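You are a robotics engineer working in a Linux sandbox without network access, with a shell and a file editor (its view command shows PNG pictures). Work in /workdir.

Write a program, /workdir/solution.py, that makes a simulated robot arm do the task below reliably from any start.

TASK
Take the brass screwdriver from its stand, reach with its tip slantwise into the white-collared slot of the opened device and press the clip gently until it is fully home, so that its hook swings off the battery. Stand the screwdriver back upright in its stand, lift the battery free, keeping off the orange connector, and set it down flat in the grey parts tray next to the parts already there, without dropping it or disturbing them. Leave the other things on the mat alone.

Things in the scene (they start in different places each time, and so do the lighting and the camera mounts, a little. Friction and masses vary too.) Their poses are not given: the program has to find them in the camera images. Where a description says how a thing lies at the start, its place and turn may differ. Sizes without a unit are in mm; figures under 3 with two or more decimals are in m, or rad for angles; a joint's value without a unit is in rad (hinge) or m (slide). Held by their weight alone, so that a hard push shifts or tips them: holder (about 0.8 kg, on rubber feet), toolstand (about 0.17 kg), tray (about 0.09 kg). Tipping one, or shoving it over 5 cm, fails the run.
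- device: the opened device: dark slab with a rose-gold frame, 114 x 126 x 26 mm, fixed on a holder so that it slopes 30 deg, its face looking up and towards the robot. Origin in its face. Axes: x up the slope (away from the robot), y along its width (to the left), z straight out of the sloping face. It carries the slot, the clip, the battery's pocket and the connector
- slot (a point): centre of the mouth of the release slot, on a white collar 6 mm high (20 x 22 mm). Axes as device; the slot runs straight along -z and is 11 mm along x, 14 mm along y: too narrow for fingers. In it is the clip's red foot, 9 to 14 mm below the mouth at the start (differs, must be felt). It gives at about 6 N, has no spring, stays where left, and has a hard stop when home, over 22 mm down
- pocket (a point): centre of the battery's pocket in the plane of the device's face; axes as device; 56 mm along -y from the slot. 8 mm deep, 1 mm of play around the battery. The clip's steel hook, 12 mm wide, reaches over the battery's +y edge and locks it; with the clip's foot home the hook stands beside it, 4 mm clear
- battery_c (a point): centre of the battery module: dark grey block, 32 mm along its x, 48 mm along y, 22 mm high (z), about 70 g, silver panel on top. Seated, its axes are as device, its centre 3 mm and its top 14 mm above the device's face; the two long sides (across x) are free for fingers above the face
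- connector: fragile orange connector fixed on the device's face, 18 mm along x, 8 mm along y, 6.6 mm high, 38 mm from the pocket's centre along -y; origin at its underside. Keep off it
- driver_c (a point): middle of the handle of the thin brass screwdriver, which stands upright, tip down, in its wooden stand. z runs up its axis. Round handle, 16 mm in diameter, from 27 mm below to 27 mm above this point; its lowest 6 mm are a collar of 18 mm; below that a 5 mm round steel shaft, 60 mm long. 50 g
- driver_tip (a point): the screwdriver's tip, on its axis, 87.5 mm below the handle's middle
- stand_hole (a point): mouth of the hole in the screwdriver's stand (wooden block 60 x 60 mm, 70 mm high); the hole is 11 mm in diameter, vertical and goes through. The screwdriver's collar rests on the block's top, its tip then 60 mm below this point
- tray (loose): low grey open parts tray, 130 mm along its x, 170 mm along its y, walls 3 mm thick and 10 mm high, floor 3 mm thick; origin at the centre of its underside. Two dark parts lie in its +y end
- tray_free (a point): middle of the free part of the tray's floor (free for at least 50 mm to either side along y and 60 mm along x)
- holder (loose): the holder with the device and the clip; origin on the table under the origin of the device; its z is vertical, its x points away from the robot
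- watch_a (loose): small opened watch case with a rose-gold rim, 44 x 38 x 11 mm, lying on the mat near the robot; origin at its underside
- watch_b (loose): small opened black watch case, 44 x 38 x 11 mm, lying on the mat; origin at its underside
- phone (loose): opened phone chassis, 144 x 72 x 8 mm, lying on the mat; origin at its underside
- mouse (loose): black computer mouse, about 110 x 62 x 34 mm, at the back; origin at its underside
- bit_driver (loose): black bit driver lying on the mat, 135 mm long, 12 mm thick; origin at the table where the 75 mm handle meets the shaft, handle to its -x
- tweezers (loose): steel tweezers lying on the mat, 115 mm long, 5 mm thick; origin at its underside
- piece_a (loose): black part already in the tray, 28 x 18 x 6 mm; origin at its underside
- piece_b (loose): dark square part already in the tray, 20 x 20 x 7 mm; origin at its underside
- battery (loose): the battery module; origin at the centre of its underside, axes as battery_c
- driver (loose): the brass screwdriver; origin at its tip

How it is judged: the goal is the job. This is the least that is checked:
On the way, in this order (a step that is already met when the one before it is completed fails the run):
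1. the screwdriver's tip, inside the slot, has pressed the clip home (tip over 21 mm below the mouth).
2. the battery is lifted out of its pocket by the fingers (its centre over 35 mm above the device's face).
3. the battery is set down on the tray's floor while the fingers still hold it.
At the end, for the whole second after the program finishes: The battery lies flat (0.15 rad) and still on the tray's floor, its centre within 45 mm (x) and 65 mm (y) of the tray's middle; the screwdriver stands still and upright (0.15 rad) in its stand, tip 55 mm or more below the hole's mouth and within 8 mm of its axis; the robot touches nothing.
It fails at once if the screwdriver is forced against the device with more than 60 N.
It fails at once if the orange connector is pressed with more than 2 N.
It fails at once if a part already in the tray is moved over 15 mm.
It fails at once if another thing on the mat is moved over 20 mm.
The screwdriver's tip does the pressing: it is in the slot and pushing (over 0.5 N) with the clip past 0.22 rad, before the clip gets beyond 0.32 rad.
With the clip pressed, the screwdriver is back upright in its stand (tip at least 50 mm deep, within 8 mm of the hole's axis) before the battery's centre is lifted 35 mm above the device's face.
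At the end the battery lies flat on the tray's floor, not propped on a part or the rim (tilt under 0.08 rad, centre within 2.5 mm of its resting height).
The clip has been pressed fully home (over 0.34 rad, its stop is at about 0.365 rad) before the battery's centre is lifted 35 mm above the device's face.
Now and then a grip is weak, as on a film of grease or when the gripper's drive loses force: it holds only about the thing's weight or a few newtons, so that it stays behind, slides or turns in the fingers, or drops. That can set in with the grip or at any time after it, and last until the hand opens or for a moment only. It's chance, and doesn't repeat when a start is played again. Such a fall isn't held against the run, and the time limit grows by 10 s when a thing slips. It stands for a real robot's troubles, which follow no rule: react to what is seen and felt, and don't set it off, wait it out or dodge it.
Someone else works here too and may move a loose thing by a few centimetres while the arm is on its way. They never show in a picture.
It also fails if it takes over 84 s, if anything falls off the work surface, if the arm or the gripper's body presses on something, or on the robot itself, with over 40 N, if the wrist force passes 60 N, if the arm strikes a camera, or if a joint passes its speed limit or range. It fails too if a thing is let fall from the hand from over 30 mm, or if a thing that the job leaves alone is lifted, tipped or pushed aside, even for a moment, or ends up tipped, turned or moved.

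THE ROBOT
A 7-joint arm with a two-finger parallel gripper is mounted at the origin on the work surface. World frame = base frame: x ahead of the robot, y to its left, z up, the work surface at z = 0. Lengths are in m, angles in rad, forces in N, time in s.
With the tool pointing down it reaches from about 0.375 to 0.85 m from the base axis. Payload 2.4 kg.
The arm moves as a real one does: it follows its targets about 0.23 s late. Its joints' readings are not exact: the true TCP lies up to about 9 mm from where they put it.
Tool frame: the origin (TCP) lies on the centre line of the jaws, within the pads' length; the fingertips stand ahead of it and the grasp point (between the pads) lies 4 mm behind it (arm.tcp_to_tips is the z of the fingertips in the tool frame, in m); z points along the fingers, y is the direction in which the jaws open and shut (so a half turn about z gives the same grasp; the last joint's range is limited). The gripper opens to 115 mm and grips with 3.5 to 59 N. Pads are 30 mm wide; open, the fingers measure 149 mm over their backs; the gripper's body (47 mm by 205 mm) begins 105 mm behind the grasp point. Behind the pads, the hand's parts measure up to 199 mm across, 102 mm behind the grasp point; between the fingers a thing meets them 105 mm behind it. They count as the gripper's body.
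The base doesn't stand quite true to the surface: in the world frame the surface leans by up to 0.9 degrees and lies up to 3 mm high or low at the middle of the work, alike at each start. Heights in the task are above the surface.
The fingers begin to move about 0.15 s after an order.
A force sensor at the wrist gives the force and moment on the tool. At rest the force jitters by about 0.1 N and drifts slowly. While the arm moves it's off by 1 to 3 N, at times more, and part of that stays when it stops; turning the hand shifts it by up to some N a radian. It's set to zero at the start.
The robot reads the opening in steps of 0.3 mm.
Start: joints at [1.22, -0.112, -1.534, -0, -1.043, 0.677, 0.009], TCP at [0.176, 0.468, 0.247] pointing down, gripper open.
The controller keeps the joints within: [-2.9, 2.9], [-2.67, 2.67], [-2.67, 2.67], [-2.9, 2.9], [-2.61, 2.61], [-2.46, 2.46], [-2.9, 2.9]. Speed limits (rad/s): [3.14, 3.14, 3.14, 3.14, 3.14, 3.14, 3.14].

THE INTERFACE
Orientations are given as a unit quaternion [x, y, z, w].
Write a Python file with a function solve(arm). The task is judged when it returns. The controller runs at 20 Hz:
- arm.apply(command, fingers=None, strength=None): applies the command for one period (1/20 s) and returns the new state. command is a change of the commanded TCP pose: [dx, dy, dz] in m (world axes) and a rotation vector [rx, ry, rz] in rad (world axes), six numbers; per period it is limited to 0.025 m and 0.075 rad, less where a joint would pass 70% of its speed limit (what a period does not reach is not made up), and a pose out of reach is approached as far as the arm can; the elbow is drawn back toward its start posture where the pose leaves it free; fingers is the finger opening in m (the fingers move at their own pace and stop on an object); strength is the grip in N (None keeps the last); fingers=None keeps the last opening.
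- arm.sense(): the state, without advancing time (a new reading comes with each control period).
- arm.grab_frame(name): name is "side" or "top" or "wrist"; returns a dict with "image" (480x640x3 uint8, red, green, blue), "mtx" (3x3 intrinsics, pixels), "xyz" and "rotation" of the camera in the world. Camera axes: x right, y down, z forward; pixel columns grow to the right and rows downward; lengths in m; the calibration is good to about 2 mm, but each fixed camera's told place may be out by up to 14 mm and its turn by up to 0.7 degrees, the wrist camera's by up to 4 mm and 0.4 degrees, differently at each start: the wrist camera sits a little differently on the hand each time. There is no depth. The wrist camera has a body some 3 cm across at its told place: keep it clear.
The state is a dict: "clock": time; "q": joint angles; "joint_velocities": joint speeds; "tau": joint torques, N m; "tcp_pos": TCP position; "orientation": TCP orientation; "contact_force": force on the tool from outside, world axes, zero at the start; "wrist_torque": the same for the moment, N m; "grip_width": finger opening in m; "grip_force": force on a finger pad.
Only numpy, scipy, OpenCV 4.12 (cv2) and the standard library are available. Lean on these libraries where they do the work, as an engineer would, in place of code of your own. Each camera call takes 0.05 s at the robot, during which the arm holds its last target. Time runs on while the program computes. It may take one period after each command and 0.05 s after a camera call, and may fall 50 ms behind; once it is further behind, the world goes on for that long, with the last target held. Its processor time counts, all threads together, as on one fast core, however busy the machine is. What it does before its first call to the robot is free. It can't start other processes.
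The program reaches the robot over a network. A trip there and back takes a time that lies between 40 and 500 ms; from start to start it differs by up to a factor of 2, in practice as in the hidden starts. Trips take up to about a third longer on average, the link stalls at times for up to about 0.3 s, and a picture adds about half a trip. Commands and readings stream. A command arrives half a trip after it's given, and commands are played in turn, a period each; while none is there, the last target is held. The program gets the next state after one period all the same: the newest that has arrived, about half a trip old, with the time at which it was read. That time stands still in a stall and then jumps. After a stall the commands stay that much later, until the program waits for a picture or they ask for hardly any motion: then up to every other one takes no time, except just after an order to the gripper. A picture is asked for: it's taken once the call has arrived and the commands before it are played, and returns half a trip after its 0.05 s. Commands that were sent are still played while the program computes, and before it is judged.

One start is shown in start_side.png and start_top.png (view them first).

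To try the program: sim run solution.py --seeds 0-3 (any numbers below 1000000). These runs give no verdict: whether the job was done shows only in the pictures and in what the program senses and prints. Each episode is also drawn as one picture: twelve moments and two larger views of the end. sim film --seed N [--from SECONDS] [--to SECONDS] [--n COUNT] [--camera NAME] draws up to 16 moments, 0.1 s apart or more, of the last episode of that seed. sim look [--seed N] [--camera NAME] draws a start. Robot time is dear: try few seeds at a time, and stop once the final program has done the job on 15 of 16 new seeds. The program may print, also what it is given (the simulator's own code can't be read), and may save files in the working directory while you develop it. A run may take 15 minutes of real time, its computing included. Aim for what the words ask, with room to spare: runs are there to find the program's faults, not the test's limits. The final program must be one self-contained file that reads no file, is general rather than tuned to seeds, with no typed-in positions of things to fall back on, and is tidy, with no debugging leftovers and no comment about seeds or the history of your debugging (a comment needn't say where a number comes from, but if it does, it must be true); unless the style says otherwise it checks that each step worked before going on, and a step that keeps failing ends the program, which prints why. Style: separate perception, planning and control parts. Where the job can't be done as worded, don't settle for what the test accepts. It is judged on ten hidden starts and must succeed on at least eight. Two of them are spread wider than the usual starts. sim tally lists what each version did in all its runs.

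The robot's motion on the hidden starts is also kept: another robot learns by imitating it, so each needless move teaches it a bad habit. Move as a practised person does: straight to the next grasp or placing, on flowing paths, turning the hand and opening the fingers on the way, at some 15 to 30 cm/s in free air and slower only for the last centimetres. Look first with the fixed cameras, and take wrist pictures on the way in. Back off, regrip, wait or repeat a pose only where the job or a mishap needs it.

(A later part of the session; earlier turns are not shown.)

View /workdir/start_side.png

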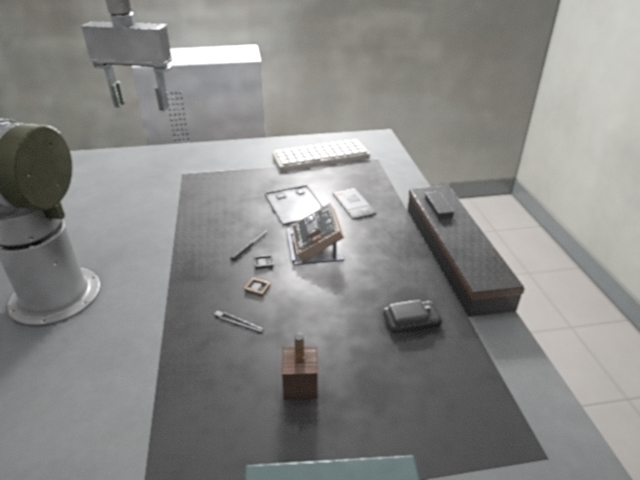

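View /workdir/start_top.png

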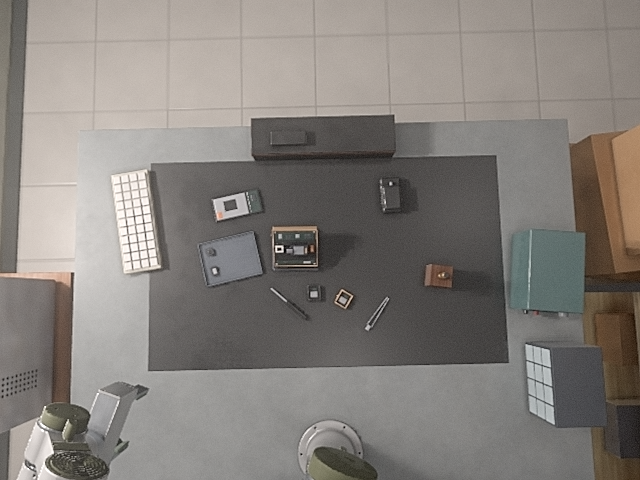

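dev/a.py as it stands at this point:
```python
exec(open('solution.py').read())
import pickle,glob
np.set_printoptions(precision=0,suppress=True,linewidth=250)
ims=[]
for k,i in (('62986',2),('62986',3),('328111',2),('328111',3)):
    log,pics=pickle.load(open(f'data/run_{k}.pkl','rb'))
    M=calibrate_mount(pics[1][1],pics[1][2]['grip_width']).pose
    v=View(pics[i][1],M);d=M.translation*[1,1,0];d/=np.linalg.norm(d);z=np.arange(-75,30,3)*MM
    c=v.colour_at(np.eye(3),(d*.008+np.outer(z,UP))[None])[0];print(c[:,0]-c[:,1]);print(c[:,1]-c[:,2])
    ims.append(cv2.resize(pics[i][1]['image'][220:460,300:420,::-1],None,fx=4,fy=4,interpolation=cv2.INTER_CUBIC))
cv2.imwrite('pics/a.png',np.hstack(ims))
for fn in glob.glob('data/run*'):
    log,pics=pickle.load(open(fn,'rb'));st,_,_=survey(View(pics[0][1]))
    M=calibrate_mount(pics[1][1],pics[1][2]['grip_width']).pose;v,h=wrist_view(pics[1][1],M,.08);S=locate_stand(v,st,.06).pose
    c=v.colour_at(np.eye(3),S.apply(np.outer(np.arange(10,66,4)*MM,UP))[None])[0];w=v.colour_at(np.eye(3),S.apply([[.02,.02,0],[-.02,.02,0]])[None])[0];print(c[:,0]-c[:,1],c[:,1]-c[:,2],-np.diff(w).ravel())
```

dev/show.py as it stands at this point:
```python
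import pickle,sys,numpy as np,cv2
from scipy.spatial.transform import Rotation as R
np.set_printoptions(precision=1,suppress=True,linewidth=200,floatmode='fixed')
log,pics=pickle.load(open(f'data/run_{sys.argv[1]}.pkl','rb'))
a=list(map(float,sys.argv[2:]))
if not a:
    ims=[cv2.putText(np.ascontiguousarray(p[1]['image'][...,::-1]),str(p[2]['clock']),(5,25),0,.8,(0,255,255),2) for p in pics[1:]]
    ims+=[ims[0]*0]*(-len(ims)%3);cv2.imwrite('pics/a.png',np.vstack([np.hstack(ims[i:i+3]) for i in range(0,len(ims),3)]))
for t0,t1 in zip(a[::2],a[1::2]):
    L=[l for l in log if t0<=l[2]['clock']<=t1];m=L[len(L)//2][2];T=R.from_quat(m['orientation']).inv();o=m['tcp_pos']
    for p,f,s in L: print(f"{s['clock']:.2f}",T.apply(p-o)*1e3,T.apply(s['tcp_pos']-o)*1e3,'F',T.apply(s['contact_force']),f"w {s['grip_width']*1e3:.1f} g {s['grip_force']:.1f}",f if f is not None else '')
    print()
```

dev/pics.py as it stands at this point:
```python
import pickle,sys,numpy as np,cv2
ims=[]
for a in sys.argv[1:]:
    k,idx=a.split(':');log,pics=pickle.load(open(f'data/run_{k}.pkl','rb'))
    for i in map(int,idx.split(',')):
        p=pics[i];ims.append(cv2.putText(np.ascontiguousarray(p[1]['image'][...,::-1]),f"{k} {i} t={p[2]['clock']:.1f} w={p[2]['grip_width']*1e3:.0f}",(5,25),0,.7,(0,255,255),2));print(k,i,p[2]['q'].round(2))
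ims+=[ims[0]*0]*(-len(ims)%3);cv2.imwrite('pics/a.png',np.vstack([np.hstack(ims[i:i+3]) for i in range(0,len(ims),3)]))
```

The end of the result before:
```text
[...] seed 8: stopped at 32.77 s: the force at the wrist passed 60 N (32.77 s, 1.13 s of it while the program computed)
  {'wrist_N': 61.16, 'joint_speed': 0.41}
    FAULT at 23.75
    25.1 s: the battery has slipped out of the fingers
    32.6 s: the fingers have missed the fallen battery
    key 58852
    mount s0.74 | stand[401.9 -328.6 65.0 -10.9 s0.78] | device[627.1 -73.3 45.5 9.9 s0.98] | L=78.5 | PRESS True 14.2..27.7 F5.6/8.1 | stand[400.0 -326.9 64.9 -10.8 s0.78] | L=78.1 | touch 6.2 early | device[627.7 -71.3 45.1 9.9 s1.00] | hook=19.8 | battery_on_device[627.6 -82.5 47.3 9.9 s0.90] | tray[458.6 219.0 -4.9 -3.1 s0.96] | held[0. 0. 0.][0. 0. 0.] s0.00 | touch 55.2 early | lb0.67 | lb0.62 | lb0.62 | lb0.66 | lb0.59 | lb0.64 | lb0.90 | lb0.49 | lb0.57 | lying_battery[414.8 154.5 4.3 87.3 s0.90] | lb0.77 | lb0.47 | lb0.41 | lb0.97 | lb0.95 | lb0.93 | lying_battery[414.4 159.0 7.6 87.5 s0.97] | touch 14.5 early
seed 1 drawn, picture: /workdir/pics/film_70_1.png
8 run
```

```bash
cd /workdir; cat > dev/a.py <<'E'
exec(open('solution.py').read())
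import pickle,glob
np.set_printoptions(precision=0,suppress=True,linewidth=250)
for k,i in (('f62986',2),('f328111',2),('f656809',3)):
    log,pics=pickle.load(open(f'data/run_{k}.pkl','rb'))
    m=calibrate_mount(pics[1][1],pics[1][2]['grip_width']);M=m.pose;print(M.translation*1e3)
    v,h=wrist_view(pics[i][1],M,.015);d=M.translation*[1,1,0];d/=np.linalg.norm(d);z=np.arange(-85,60,3)*MM
    print(v.colour_at(BRASS,h.apply(d*.008+np.outer(z,UP))[None])[0],held_driver_reach(v,h))
E
python3 dev/a.py; python3 dev/pics.py f114529:3,4 f862526:5,6,8 f328111:6,7,8 f58852:6,7,8 f62986:-6 >/dev/null; sim film --seed 2 --from 19 --to 28 --n 12
```

View /workdir/pics/a.png

```text
[ -81.   22. -183.]
[ 2.  2.  2.  3.  3.  3.  3.  1.  2.  3.  2.  1.  1.  2.  2.  2.  2.  2.  2.  2.  6. 21. 24. 20. 19. 19. 20. 19. 18. 19. 19. 18. 19. 21. 21. 21. 23. 24. 18.  9.  1. -0. -0.  0. -0.  1.  1.  1. -0.] 0.08990840977002534
[ -80.   20. -184.]
[ 2.  2.  1.  1.  2.  1.  2. 12.  4. 10.  8.  1.  1.  3.  2.  3.  4.  3.  4.  2.  3.  3.  7. 18. 25. 21. 20. 19. 19. 17. 16. 16. 16. 20. 23. 26. 30. 33. 32. 25. 14.  7.  4.  4.  4.  4.  4.  5.  5.] 0.09540950017920444
[ -82.   19. -184.]
[ 1.  0.  1.  1.  1.  0.  1.  1.  1.  1.  1.  1.  1.  1.  2.  5. 11. 12. 11.  9. 10. 10. 12. 13. 11. 11. 10.  8.  8.  8.  9.  9.  7.  5.  3.  2.  1.  1.  2.  1.  0.  0. -0.  0.  1.  1.  1.  2.  2.] 0.07226926500543447
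picture: /workdir/pics/part_0_2.png
Traceback (most recent call last):
  File "/workdir/dev/pics.py", line 6, in <module>
    p=pics[i];ims.append(cv2.putText(np.ascontiguousarray(p[1]['image'][...,::-1]),f"{k} {i} t={p[2]['clock']:.1f} w={p[2]['grip_width']*1e3:.0f}",(5,25),0,.7,(0,255,255),2));print(k,i,p[2]['q'].round(2))
      ~~~~^^^
IndexError: list index out of range
```

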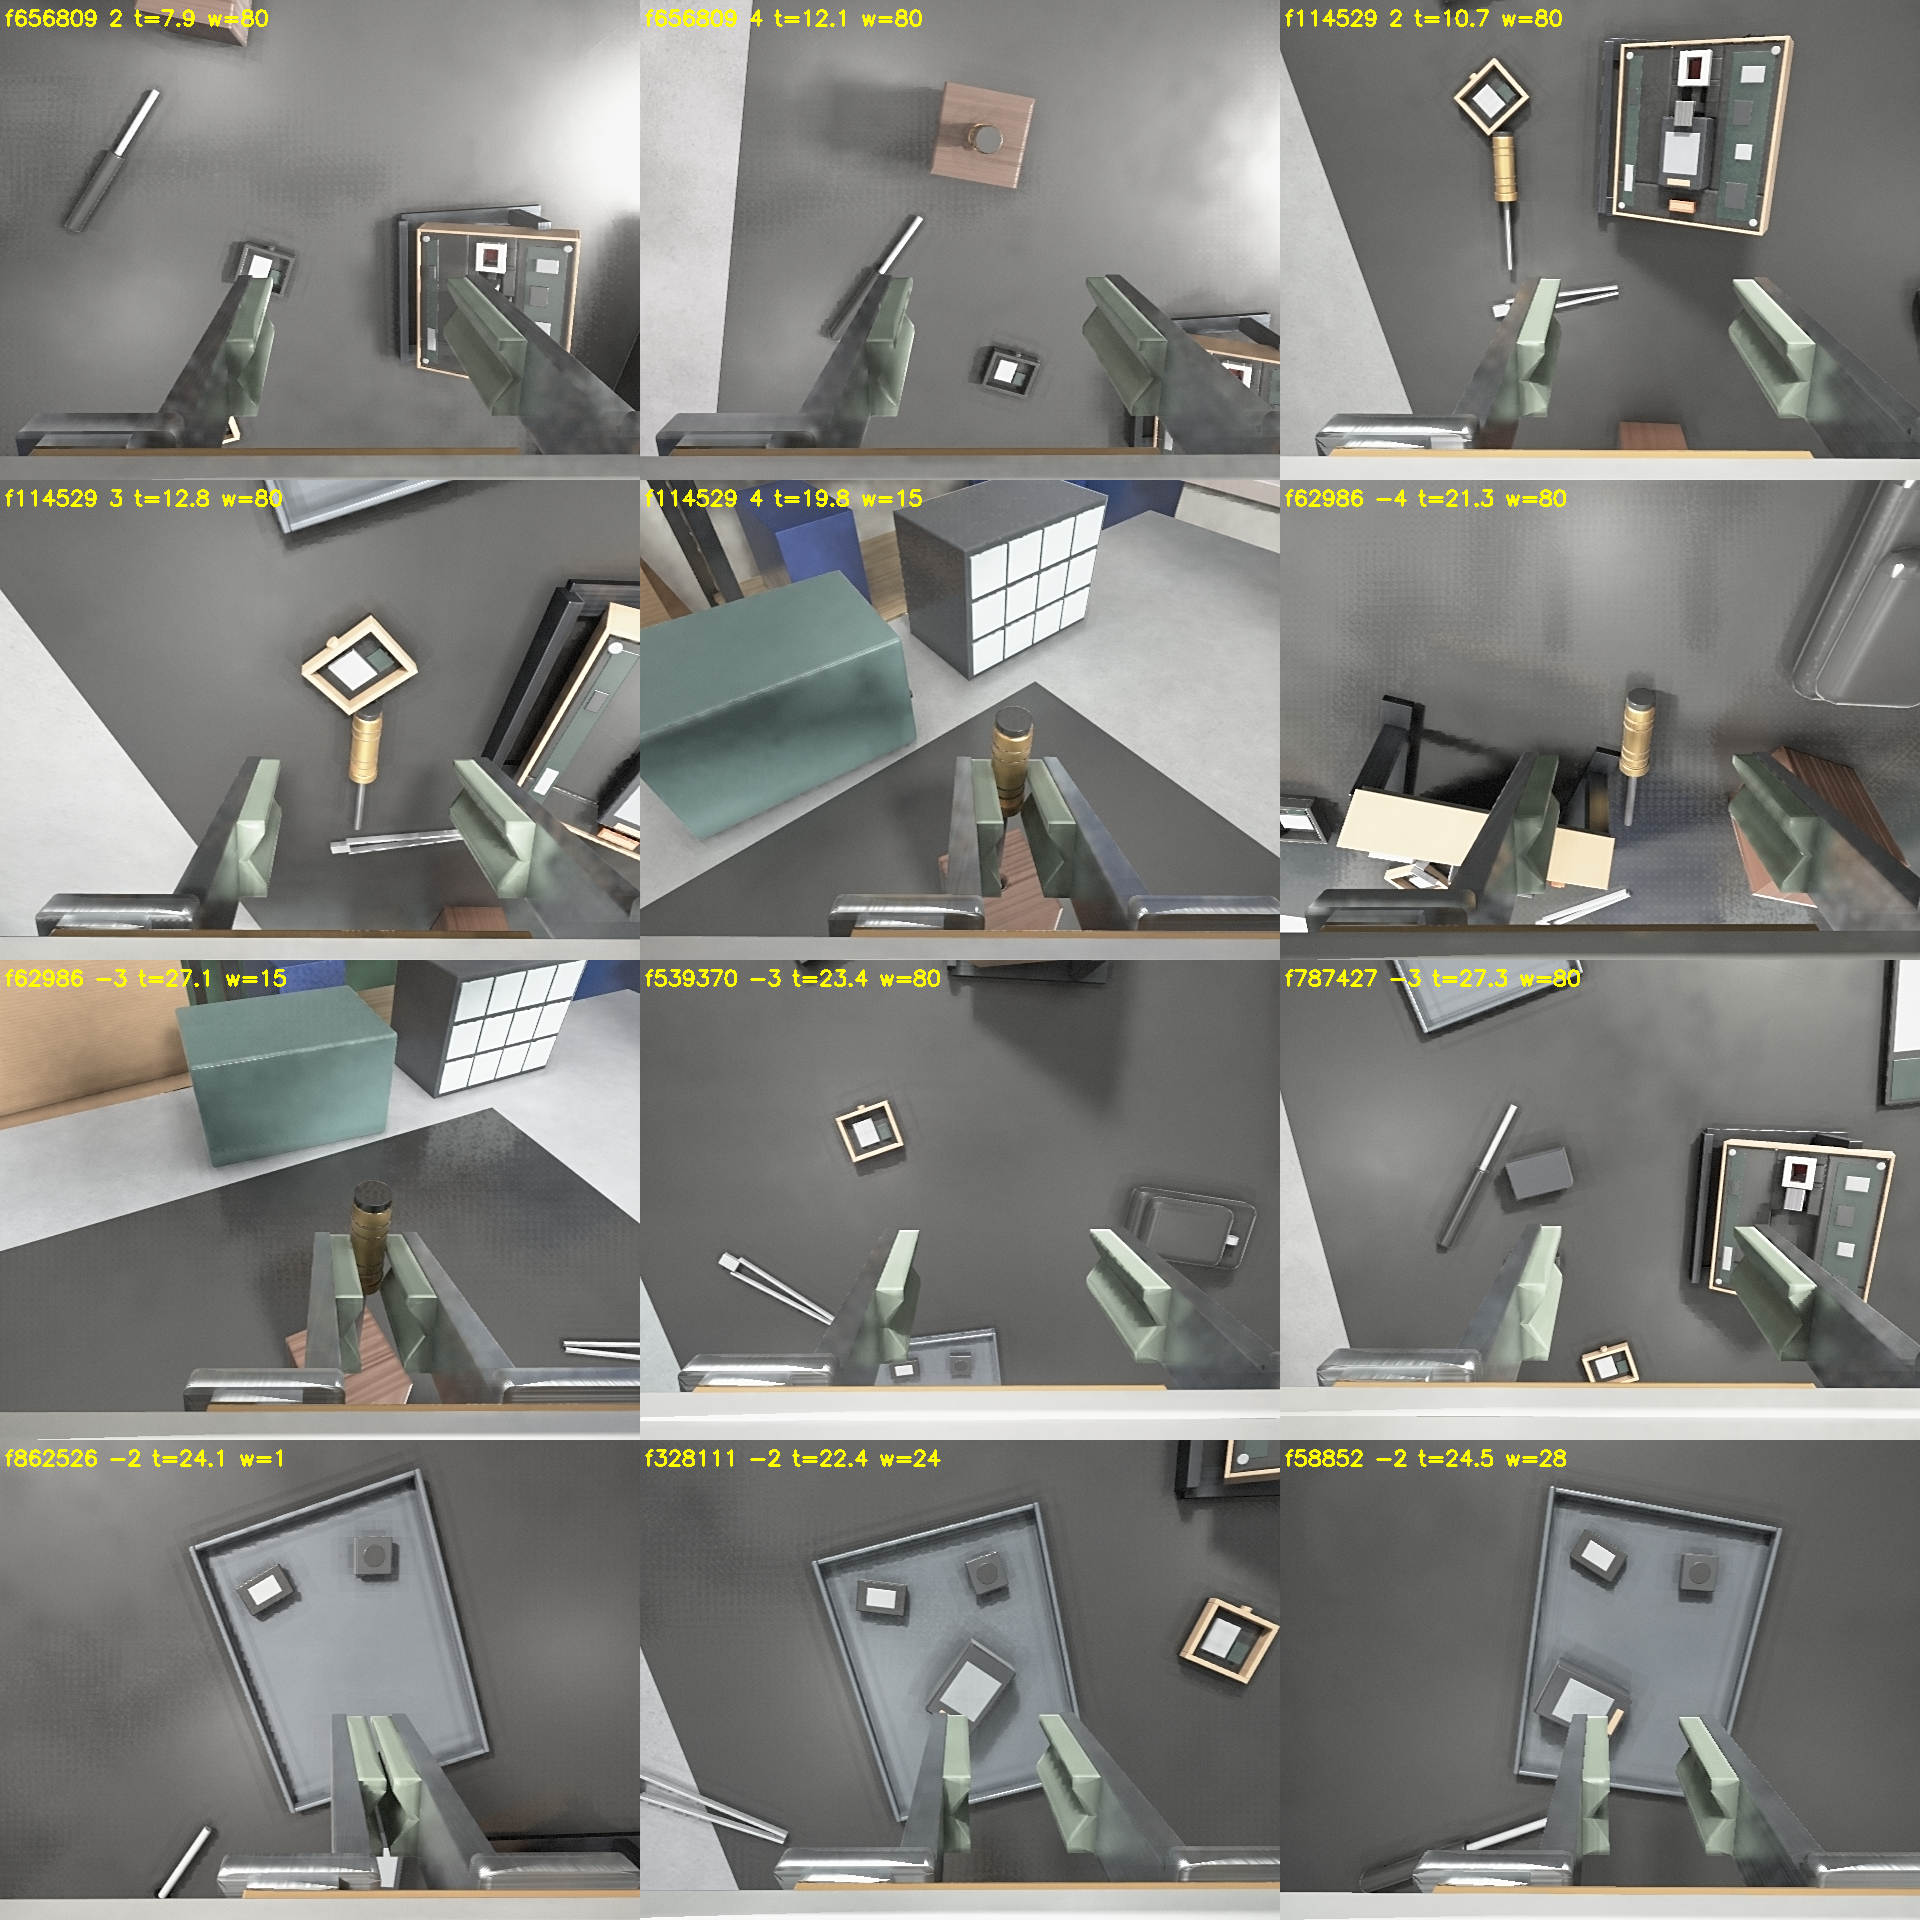

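```bash
cd /workdir; python3 dev/show.py f62986 4.9 6.9 | awk 'NR%2==0'; python3 dev/show.py f328111 3.5 5.6 | awk 'NR%2==0'; python3 dev/pics.py f114529:3,4 f862526:5,6,8 f328111:6,7,8,9,-2,-1 f62986:-6 >/dev/null; python3 dev/show.py f114529 20.5 24 | awk 'NR%3==0'
```

View /workdir/pics/a.png

View /workdir/pics/part_0_2.png

```text
4.98 [-0.6  0.4 -0.4] [-0.5  0.5 -5.9] F [0.1 0.5 1.4] w 32.0 g 0.0 
5.07 [-0.6  0.4 -0.4] [-0.6  0.6 -2.9] F [ 0.6 -0.8  0.7] w 32.0 g 0.0 
5.18 [-0.6  0.4 -0.4] [-0.3  0.1 -1.5] F [ 0.3 -0.1  0.7] w 32.0 g 0.0 
5.29 [-0.6  0.4 -0.4] [-0.1  0.1 -0.9] F [ 0.0 -0.2  0.9] w 32.0 g 0.0 
5.39 [-0.6  0.4 -0.4] [-0.1  0.2 -0.5] F [ 0.0 -0.1  0.5] w 31.2 g 0.0 
5.49 [-0.6  0.4 -0.4] [-0.1  0.2 -0.3] F [ 0.2 -0.2  0.6] w 21.6 g 0.0 
5.58 [-0.6  0.4 -0.4] [ 0.0  0.0 -0.3] F [ 0.1 -0.5  0.8] w 15.1 g 44.9 
5.68 [-0.6  0.4 -2.7] [ 0.0  0.0 -0.3] F [ 0.0 -0.3 -0.4] w 15.1 g 44.9 
5.78 [-0.6  0.4 -5.9] [ 0.0 -0.0 -0.1] F [ 0.2 -0.6 -0.3] w 15.6 g 10.6 
5.89 [ -0.6   0.4 -12.0] [ 0.0  0.0 -0.0] F [-0.0 -0.3  0.7] w 15.9 g 1.4 
5.99 [ -0.6   0.4 -23.8] [-0.0  0.1  0.0] F [ 0.1 -0.5  0.5] w 15.9 g 1.4 
6.08 [ -0.6   0.4 -35.8] [-0.8  1.4  0.1] F [ 0.3 -0.6  1.2] w 15.9 g 1.4 
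6.18 [ -0.6   0.3 -52.0] [-2.0  3.6 -3.5] F [ 0.7 -0.3  1.8] w 15.9 g 1.4 
6.28 [ -0.6   0.3 -76.2] [ -1.2   2.1 -14.3] F [-0.8  0.4  1.6] w 15.1 g 45.1 
6.39 [  -0.6    0.3 -103.2] [ -0.5   0.4 -30.3] F [-0.6 -0.3  2.2] w 15.1 g 45.0 
6.49 [  -4.6    3.3 -122.2] [ -0.8   1.0 -46.0] F [0.4 0.5 2.0] w 15.1 g 45.0 
6.58 [ -14.9   10.7 -131.5] [ -0.6   0.6 -65.6] F [-0.6  0.7  0.6] w 15.1 g 45.0 
6.69 [ -32.3   23.3 -131.8] [  0.1  -0.8 -91.9] F [-1.2 -0.6  1.0] w 15.1 g 45.0 
6.79 [ -53.1   38.3 -129.4] [  -2.9    1.7 -111.3] F [ 0.3 -0.9  2.6] w 15.1 g 45.0 
6.88 [ -73.8   53.4 -127.0] [  -9.1    7.5 -125.7] F [ 1.1 -0.0  1.0] w 15.1 g 45.0 
3.59 [ 0.3  0.4 -0.2] [  1.6  -0.8 -27.7] F [-1.3  0.8  0.6] w 32.2 g 0.0 
3.68 [ 0.3  0.4 -0.2] [  1.3  -0.1 -18.3] F [ 0.3  0.1 -0.1] w 32.0 g 0.0 
3.78 [ 0.3  0.4 -0.2] [  0.9   0.3 -10.3] F [0.3 0.4 0.1] w 32.0 g 0.0 
3.88 [ 0.3  0.4 -0.2] [ 0.6  0.5 -4.7] F [-0.1  0.6 -0.2] w 32.0 g 0.0 
3.99 [ 0.3  0.4 -0.2] [ 0.5  0.5 -1.8] F [-0.1 -0.5  0.2] w 32.0 g 0.0 
4.08 [ 0.3  0.4 -0.2] [ 0.1  0.1 -1.1] F [-0.3  0.2  0.1] w 32.0 g 0.0 
4.19 [ 0.3  0.4 -0.2] [ 0.1  0.1 -0.6] F [ 0.3  0.1 -0.1] w 32.0 g 0.0 
4.29 [ 0.3  0.4 -0.2] [ 0.1  0.1 -0.3] F [ 0.2  0.2 -0.1] w 32.0 g 0.0 
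4.39 [ 0.3  0.4 -0.2] [ 0.1  0.1 -0.0] F [ 0.2  0.1 -0.1] w 26.0 g 0.0 
4.49 [ 0.3  0.4 -0.2] [0.0 0.0 0.0] F [-0.1  0.1 -1.2] w 15.1 g 45.5 
4.59 [ 0.3  0.4 -2.6] [0.0 0.0 0.0] F [-0.0  0.1 -0.7] w 15.1 g 45.0 
4.69 [ 0.3  0.4 -5.7] [-0.0  0.0  0.0] F [ 0.1  0.1 -1.4] w 15.1 g 45.0 
4.79 [  0.3   0.4 -11.7] [-0.0 -0.0  0.0] F [ 0.2  0.3 -1.6] w 15.1 g 45.0 
4.88 [  0.3   0.4 -23.2] [-0.1 -0.0  0.1] F [-0.0  0.1 -1.0] w 15.6 g 10.5 
4.99 [  0.3   0.4 -34.9] [0.5 0.6 0.2] F [-0.3 -0.2 -1.1] w 15.9 g 4.2 
5.09 [  0.3   0.4 -50.4] [ 2.0  2.4 -0.9] F [-0.6 -0.0  1.4] w 15.9 g 4.2 
5.18 [  0.2   0.4 -73.6] [ 2.1  2.9 -8.8] F [ 1.4 -0.7  1.3] w 15.9 g 4.2 
5.28 [   0.2    0.3 -100.4] [  0.4   0.7 -22.5] F [0.9 0.1 1.0] w 15.1 g 45.0 
5.38 [   4.3   -0.2 -120.3] [  0.2   0.6 -36.6] F [ 0.4 -0.9  1.8] w 15.1 g 45.0 
5.49 [  15.8   -1.7 -130.5] [  0.6   1.0 -55.9] F [-0.5  0.4  2.0] w 15.1 g 45.0 
5.59 [  35.8   -4.3 -131.9] [ -0.4  -0.1 -79.6] F [-1.1 -0.9  3.0] w 15.1 g 45.0 
20.63 [14.7 -0.6  7.7] [13.0 -1.5  7.0] F [ 0.8 -0.5  0.1] w 15.1 g 45.1 
20.77 [15.3 -0.6  8.1] [13.7 -1.2  7.4] F [ 0.5 -0.2  0.3] w 15.1 g 45.1 
20.93 [19.4 -0.6 10.5] [14.2 -0.9  7.7] F [ 0.4 -0.1  0.2] w 15.1 g 45.1 
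21.08 [23.4 -0.6 12.9] [15.0 -0.3  8.0] F [ 0.6 -0.3 -0.3] w 15.1 g 45.1 
21.23 [27.9 -0.6 15.5] [17.7  0.3  9.5] F [ 0.6 -1.3  0.2] w 15.1 g 45.1 
21.38 [40.9 -0.6 23.1] [20.0  0.6 11.2] F [-3.2  0.1 -2.9] w 15.1 g 45.4 
21.53 [19.3  0.6 10.8] [20.0  0.4 12.3] F [-13.3   0.3 -11.1] w 15.1 g 46.1 
21.68 [8.3 0.1 4.2] [20.0 -0.1 14.0] F [-25.4   1.1 -20.2] w 15.1 g 46.5 
21.83 [-2.7 -0.5 -2.4] [20.3  0.6 12.7] F [-14.2   1.2 -10.5] w 15.1 g 45.9 
21.98 [-3.5 -0.5 -2.9] [19.0  1.4 10.1] F [1.6 1.4 1.4] w 15.1 g 45.1 
22.13 [-3.5 -0.5 -2.9] [ 6.3 -0.1  3.2] F [-1.5 -0.2 -0.2] w 15.1 g 45.1 
22.27 [-3.5 -0.5 -2.9] [0.0 0.0 0.0] F [-0.5  0.1  0.4] w 15.1 g 45.1 
22.43 [-3.5 -0.5 -2.9] [-2.1 -0.5 -0.6] F [0.4 0.1 0.8] w 15.1 g 45.1 
22.58 [-3.5 -0.5 -2.9] [-2.8 -0.7 -1.2] F [0.4 0.6 1.2] w 15.1 g 45.1 
22.73 [ 4.6 -0.5 -2.8] [-2.9 -0.4 -2.2] F [ 0.2 -0.0  0.7] w 15.1 g 45.1 
22.88 [11.9 -0.5  1.5] [-2.9 -0.5 -2.7] F [ 0.3 -0.1  1.0] w 15.1 g 45.1 
23.02 [16.0 -0.5  3.9] [-2.1  0.5 -4.6] F [-1.2  0.2 -0.1] w 15.1 g 45.1 
23.18 [16.7 -0.5  4.3] [ 6.5 -0.7 -0.4] F [0.7 0.4 0.3] w 15.1 g 45.1 
23.33 [16.7 -0.5  4.3] [12.1 -0.5  1.9] F [ 0.6 -0.1  0.1] w 15.1 g 45.1 
23.48 [16.7 -0.5  4.3] [15.1  0.1  2.8] F [ 0.2 -0.1  0.3] w 15.1 g 45.1 
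23.62 [17.4 -0.5  4.7] [16.0  0.3  3.2] F [ 0.2 -0.1  0.1] w 15.1 g 45.1 
23.77 [21.4 -0.6  7.0] [16.7 -0.2  3.9] F [ 0.0 -0.1  0.2] w 15.1 g 45.1 
23.93 [25.5 -0.6  9.4] [17.6 -0.2  4.4] F [-0.2 -0.3  0.7] w 15.1 g 45.1
```

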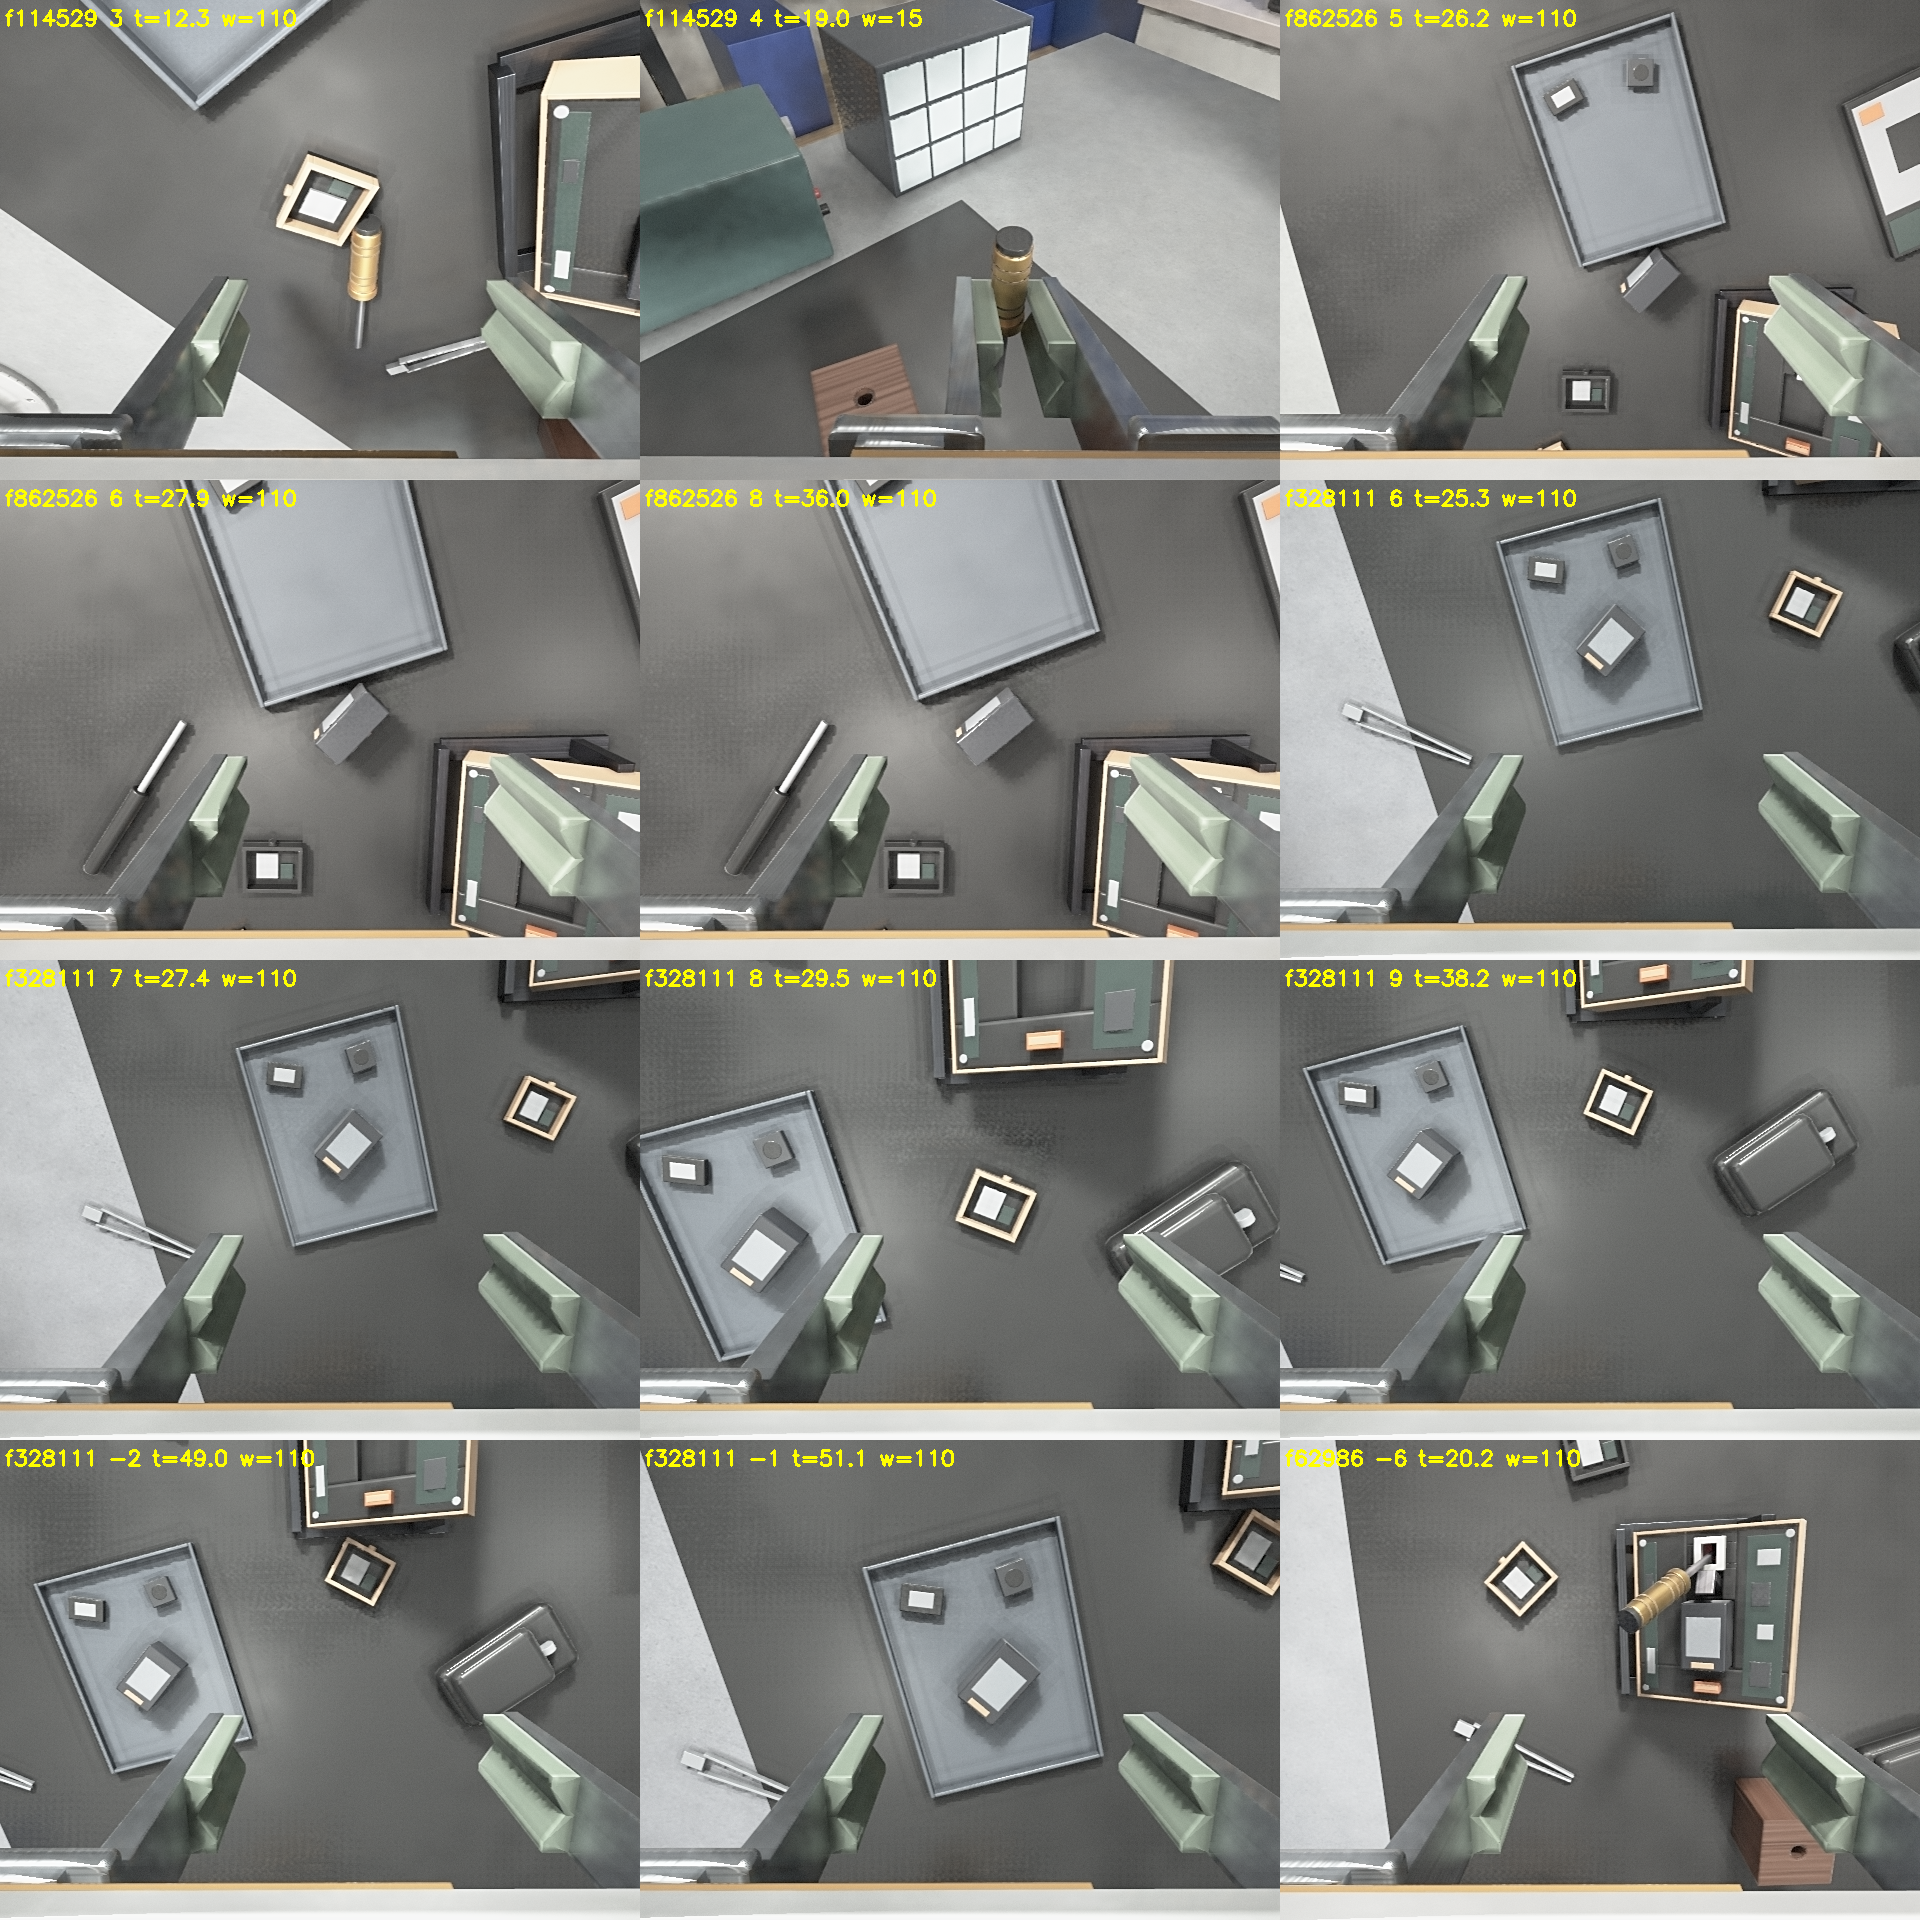

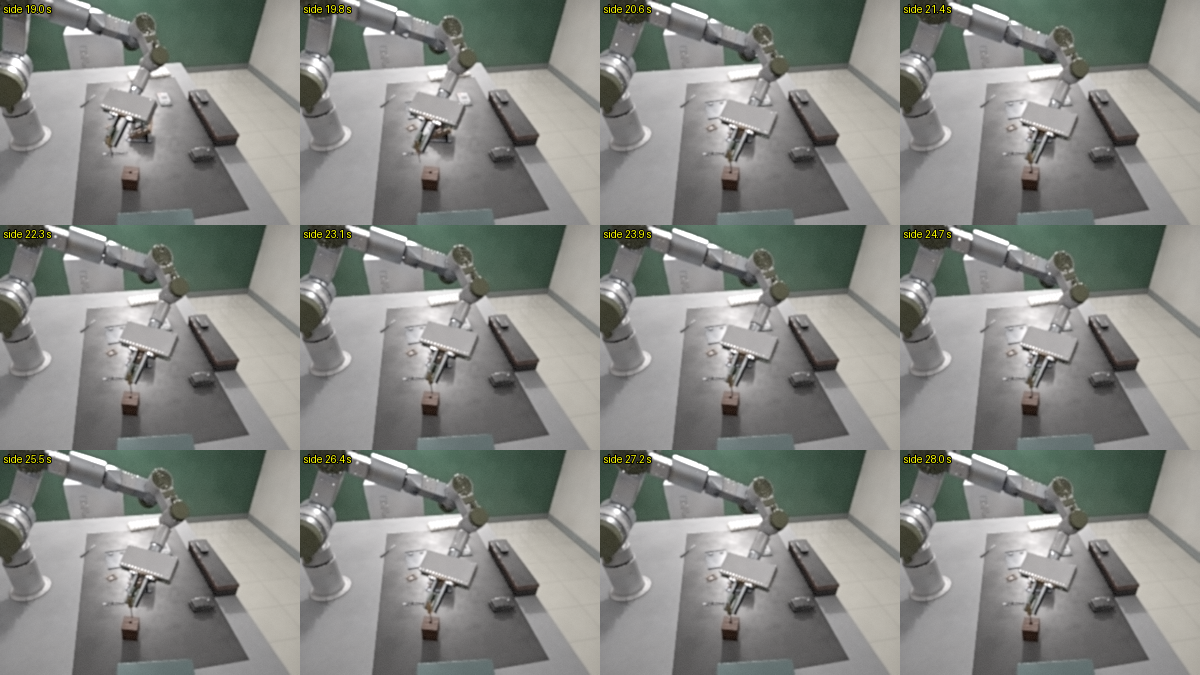

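```bash
cd /workdir; cat > dev/weak.py <<'E'
import pickle,glob,numpy as np,sys,os
fs=sorted(glob.glob('data/run*'),key=os.path.getmtime)[-int(sys.argv[1]):]
for fn in fs:
    log,pics=pickle.load(open(fn,'rb'));want=None;ts=[]
    for i,(p,f,s) in enumerate(log):
        if f is not None: want=f;t0=s['clock']
        if want==0 and s['clock']>t0+.65 and s['grip_force']<20 and s['grip_width']>.012: ts.append((s['clock'],s['grip_force']))
    if len(ts)>2: print(fn,ts[0][0],ts[-1][0],len(ts),round(np.median([t[1] for t in ts]),1))
print(len(fs))
E
python3 dev/weak.py 99; cat > dev/a.py <<'E'
exec(open('solution.py').read())
import pickle,glob
np.set_printoptions(precision=1,suppress=True,linewidth=250)
log,pics=pickle.load(open('data/run_f114529.pkl','rb'))
def at(log,t): return min(log,key=lambda l:abs(l[2]['clock']-t))[2]
def line(a,b):
    R=Rotation.from_quat(b['orientation']).inv();F=R.apply(b['contact_force']-a['contact_force']);T=R.apply(b['wrist_torque']-a['wrist_torque']);return F,np.cross(F,T)/(F@F)*1e3,R.apply(UP)
for t in (21.53,21.68,21.83):
    b=at(log,t);F,r,up=line(at(log,21.0),b);h=(0.0617-b['tcp_pos'][2])*1e3;p=r+F*(h-r@up)/(F@up);print(F,r,p,pose(b['tcp_pos'],Rotation.from_quat(b['orientation'])).apply(p*MM)*1e3)
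l2,_=pickle.load(open('data/run_114529.pkl','rb'))
for t in (11.3,11.7,12.0,12.2):
    F,r,_=line(at(l2,9.7),at(l2,t));print(F,r,r+F*(79-r[2])/F[2])
M=calibrate_mount(pics[1][1],pics[1][2]['grip_width']).pose
v,h=wrist_view(pics[4][1],M,.015);r=locate_stand(v,pose([.4465,-.3467,.0634],about_z(-.27)),.06,.004)
im=cv2.resize(pics[4][1]['image'][...,::-1],None,fx=4,fy=4,interpolation=cv2.INTER_CUBIC)
g=lying_driver_grasp(pose([.379,-.054,.004],about_z(-2.12)));tip=h*g.inv()*pose([.379,-.054,.004-.002],about_z(-2.12))*pose([.0875,0,0],Rotation.from_euler('y',-90,degrees=True))
for p in v.project(np.r_[r.pose.apply(np.r_[STAND_TOP,STAND_HOLE][:,0]),tip.apply(np.r_[circle((0,0,114.5),8,30),circle((0,0,60.5),9,30),circle((0,0,0),2.5)])]): cv2.circle(im,tuple(np.int32((p+.5)*4)),2,(0,255,0),-1)
cv2.imwrite('pics/a.png',im[850:1850,600:1900])
for fn in glob.glob('data/run_[0-9]*'):
    log,pics=pickle.load(open(fn,'rb'))
    if len(pics)!=7: continue
    S=survey(View(pics[0][1]));M=calibrate_mount(pics[1][1],pics[1][2]['grip_width']).pose
    print(fn,*[(f(wrist_view(pics[i][1],M,pics[i][2]['grip_width'])[0],g,.08).pose.translation-g.translation)[:2]*1e3 for f,i,g in zip((locate_stand,locate_device,locate_tray),(1,2,5),S)])
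E
python3 dev/a.py
```

View /workdir/pics/a.png

```text
data/run_142537.pkl 7.4583 7.5583 3 4.0
data/run_838134.pkl 5.475 9.525 77 5.4
data/run_51230.pkl 20.2417 20.5417 7 1.7
data/run_707958.pkl 17.4333 17.525 3 3.4
data/run_999496.pkl 19.55 19.85 7 8.3
data/run_f62986.pkl 5.8333 6.2417 9 1.4
data/run_f328111.pkl 4.875 5.1833 7 4.2
28
[-13.8   0.3 -11.2] [-108.1    8.1  132.8] [-22.5   6.5 202.5] [ 345.3 -501.4   61.7]
[-26.1   1.2 -19.9] [-102.7   14.3  135.6] [-19.5  10.5 199. ] [ 349.  -501.4   61.7]
[-14.7   1.2 -10.6] [-105.9    5.5  146.8] [-24.6  -1.  205.7] [ 337.1 -500.3   61.7]
[-1.7 -0.2 -6. ] [-85.4  -1.8  24.6] [-69.8   0.2  79. ]
[-2.4 -0.8 -5.4] [-102.7  -21.1   49.7] [-89.4 -16.7  79. ]
[ -1.8   1.2 -19.7] [-39.6  16.1   4.5] [-33.   11.5  79. ]
[ -1.8   0.9 -29.1] [-24.1  10.9   1.8] [-19.3   8.5  79. ]
data/run_999496.pkl [ -8.7 -12.5] [-17.2 -19. ] [-23.2 -14.6]
data/run_707958.pkl [-6.4 -9.4] [-10.2 -13. ] [-12. -11.]
data/run_328111.pkl [-2.1  3.2] [-11.6  -1.4] [-12.2  -5.1]
data/run_838134.pkl [ -5.4 -15.7] [ -9.8 -13.4] [ -8.8 -10.4]
data/run_787427.pkl [ -3. -10.] [-6.6 -5.3] [-5.3 -9.9]
data/run_539370.pkl [ 3.4 -0.7] [ 3.1 -7.3] [ 3.3 -3.6]
data/run_16754.pkl [-5.6 -5.7] [-9.1 -5.5] [-6.5 -4.6]
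data/run_932073.pkl [ -1.4 -14.4] [ -5.1 -12.8] [-9.7 -4.7]
data/run_753500.pkl [18.9 -1.6] [ 9.4 -4. ] [6.1 3.5]
data/run_58852.pkl [-10.9   0.5] [-12.9   9.1] [-9.1 -0.6]
data/run_114529.pkl [-24.   -9.8] [-23.9  -7.7] [-20.1 -10. ]
data/run_560246.pkl [3.5 8.2] [-1.9  5.2] [ 0.  13.2]
data/run_51230.pkl [  3.3 -14.9] [-10.1 -12.5] [ -9.4 -10.2]
data/run_862526.pkl [-7.6  0.9] [-7.1 -5.2] [ -0.2 -10.1]
data/run_142537.pkl [-17.6 -14.8] [-21.4 -21.5] [-23.   -5.9]
data/run_643536.pkl [-15.2  -7.5] [-16.4  -6.1] [-15.8 -12.1]
data/run_68459.pkl [  7.4 -16.7] [  5.6 -17.5] [  5.1 -12.2]
```

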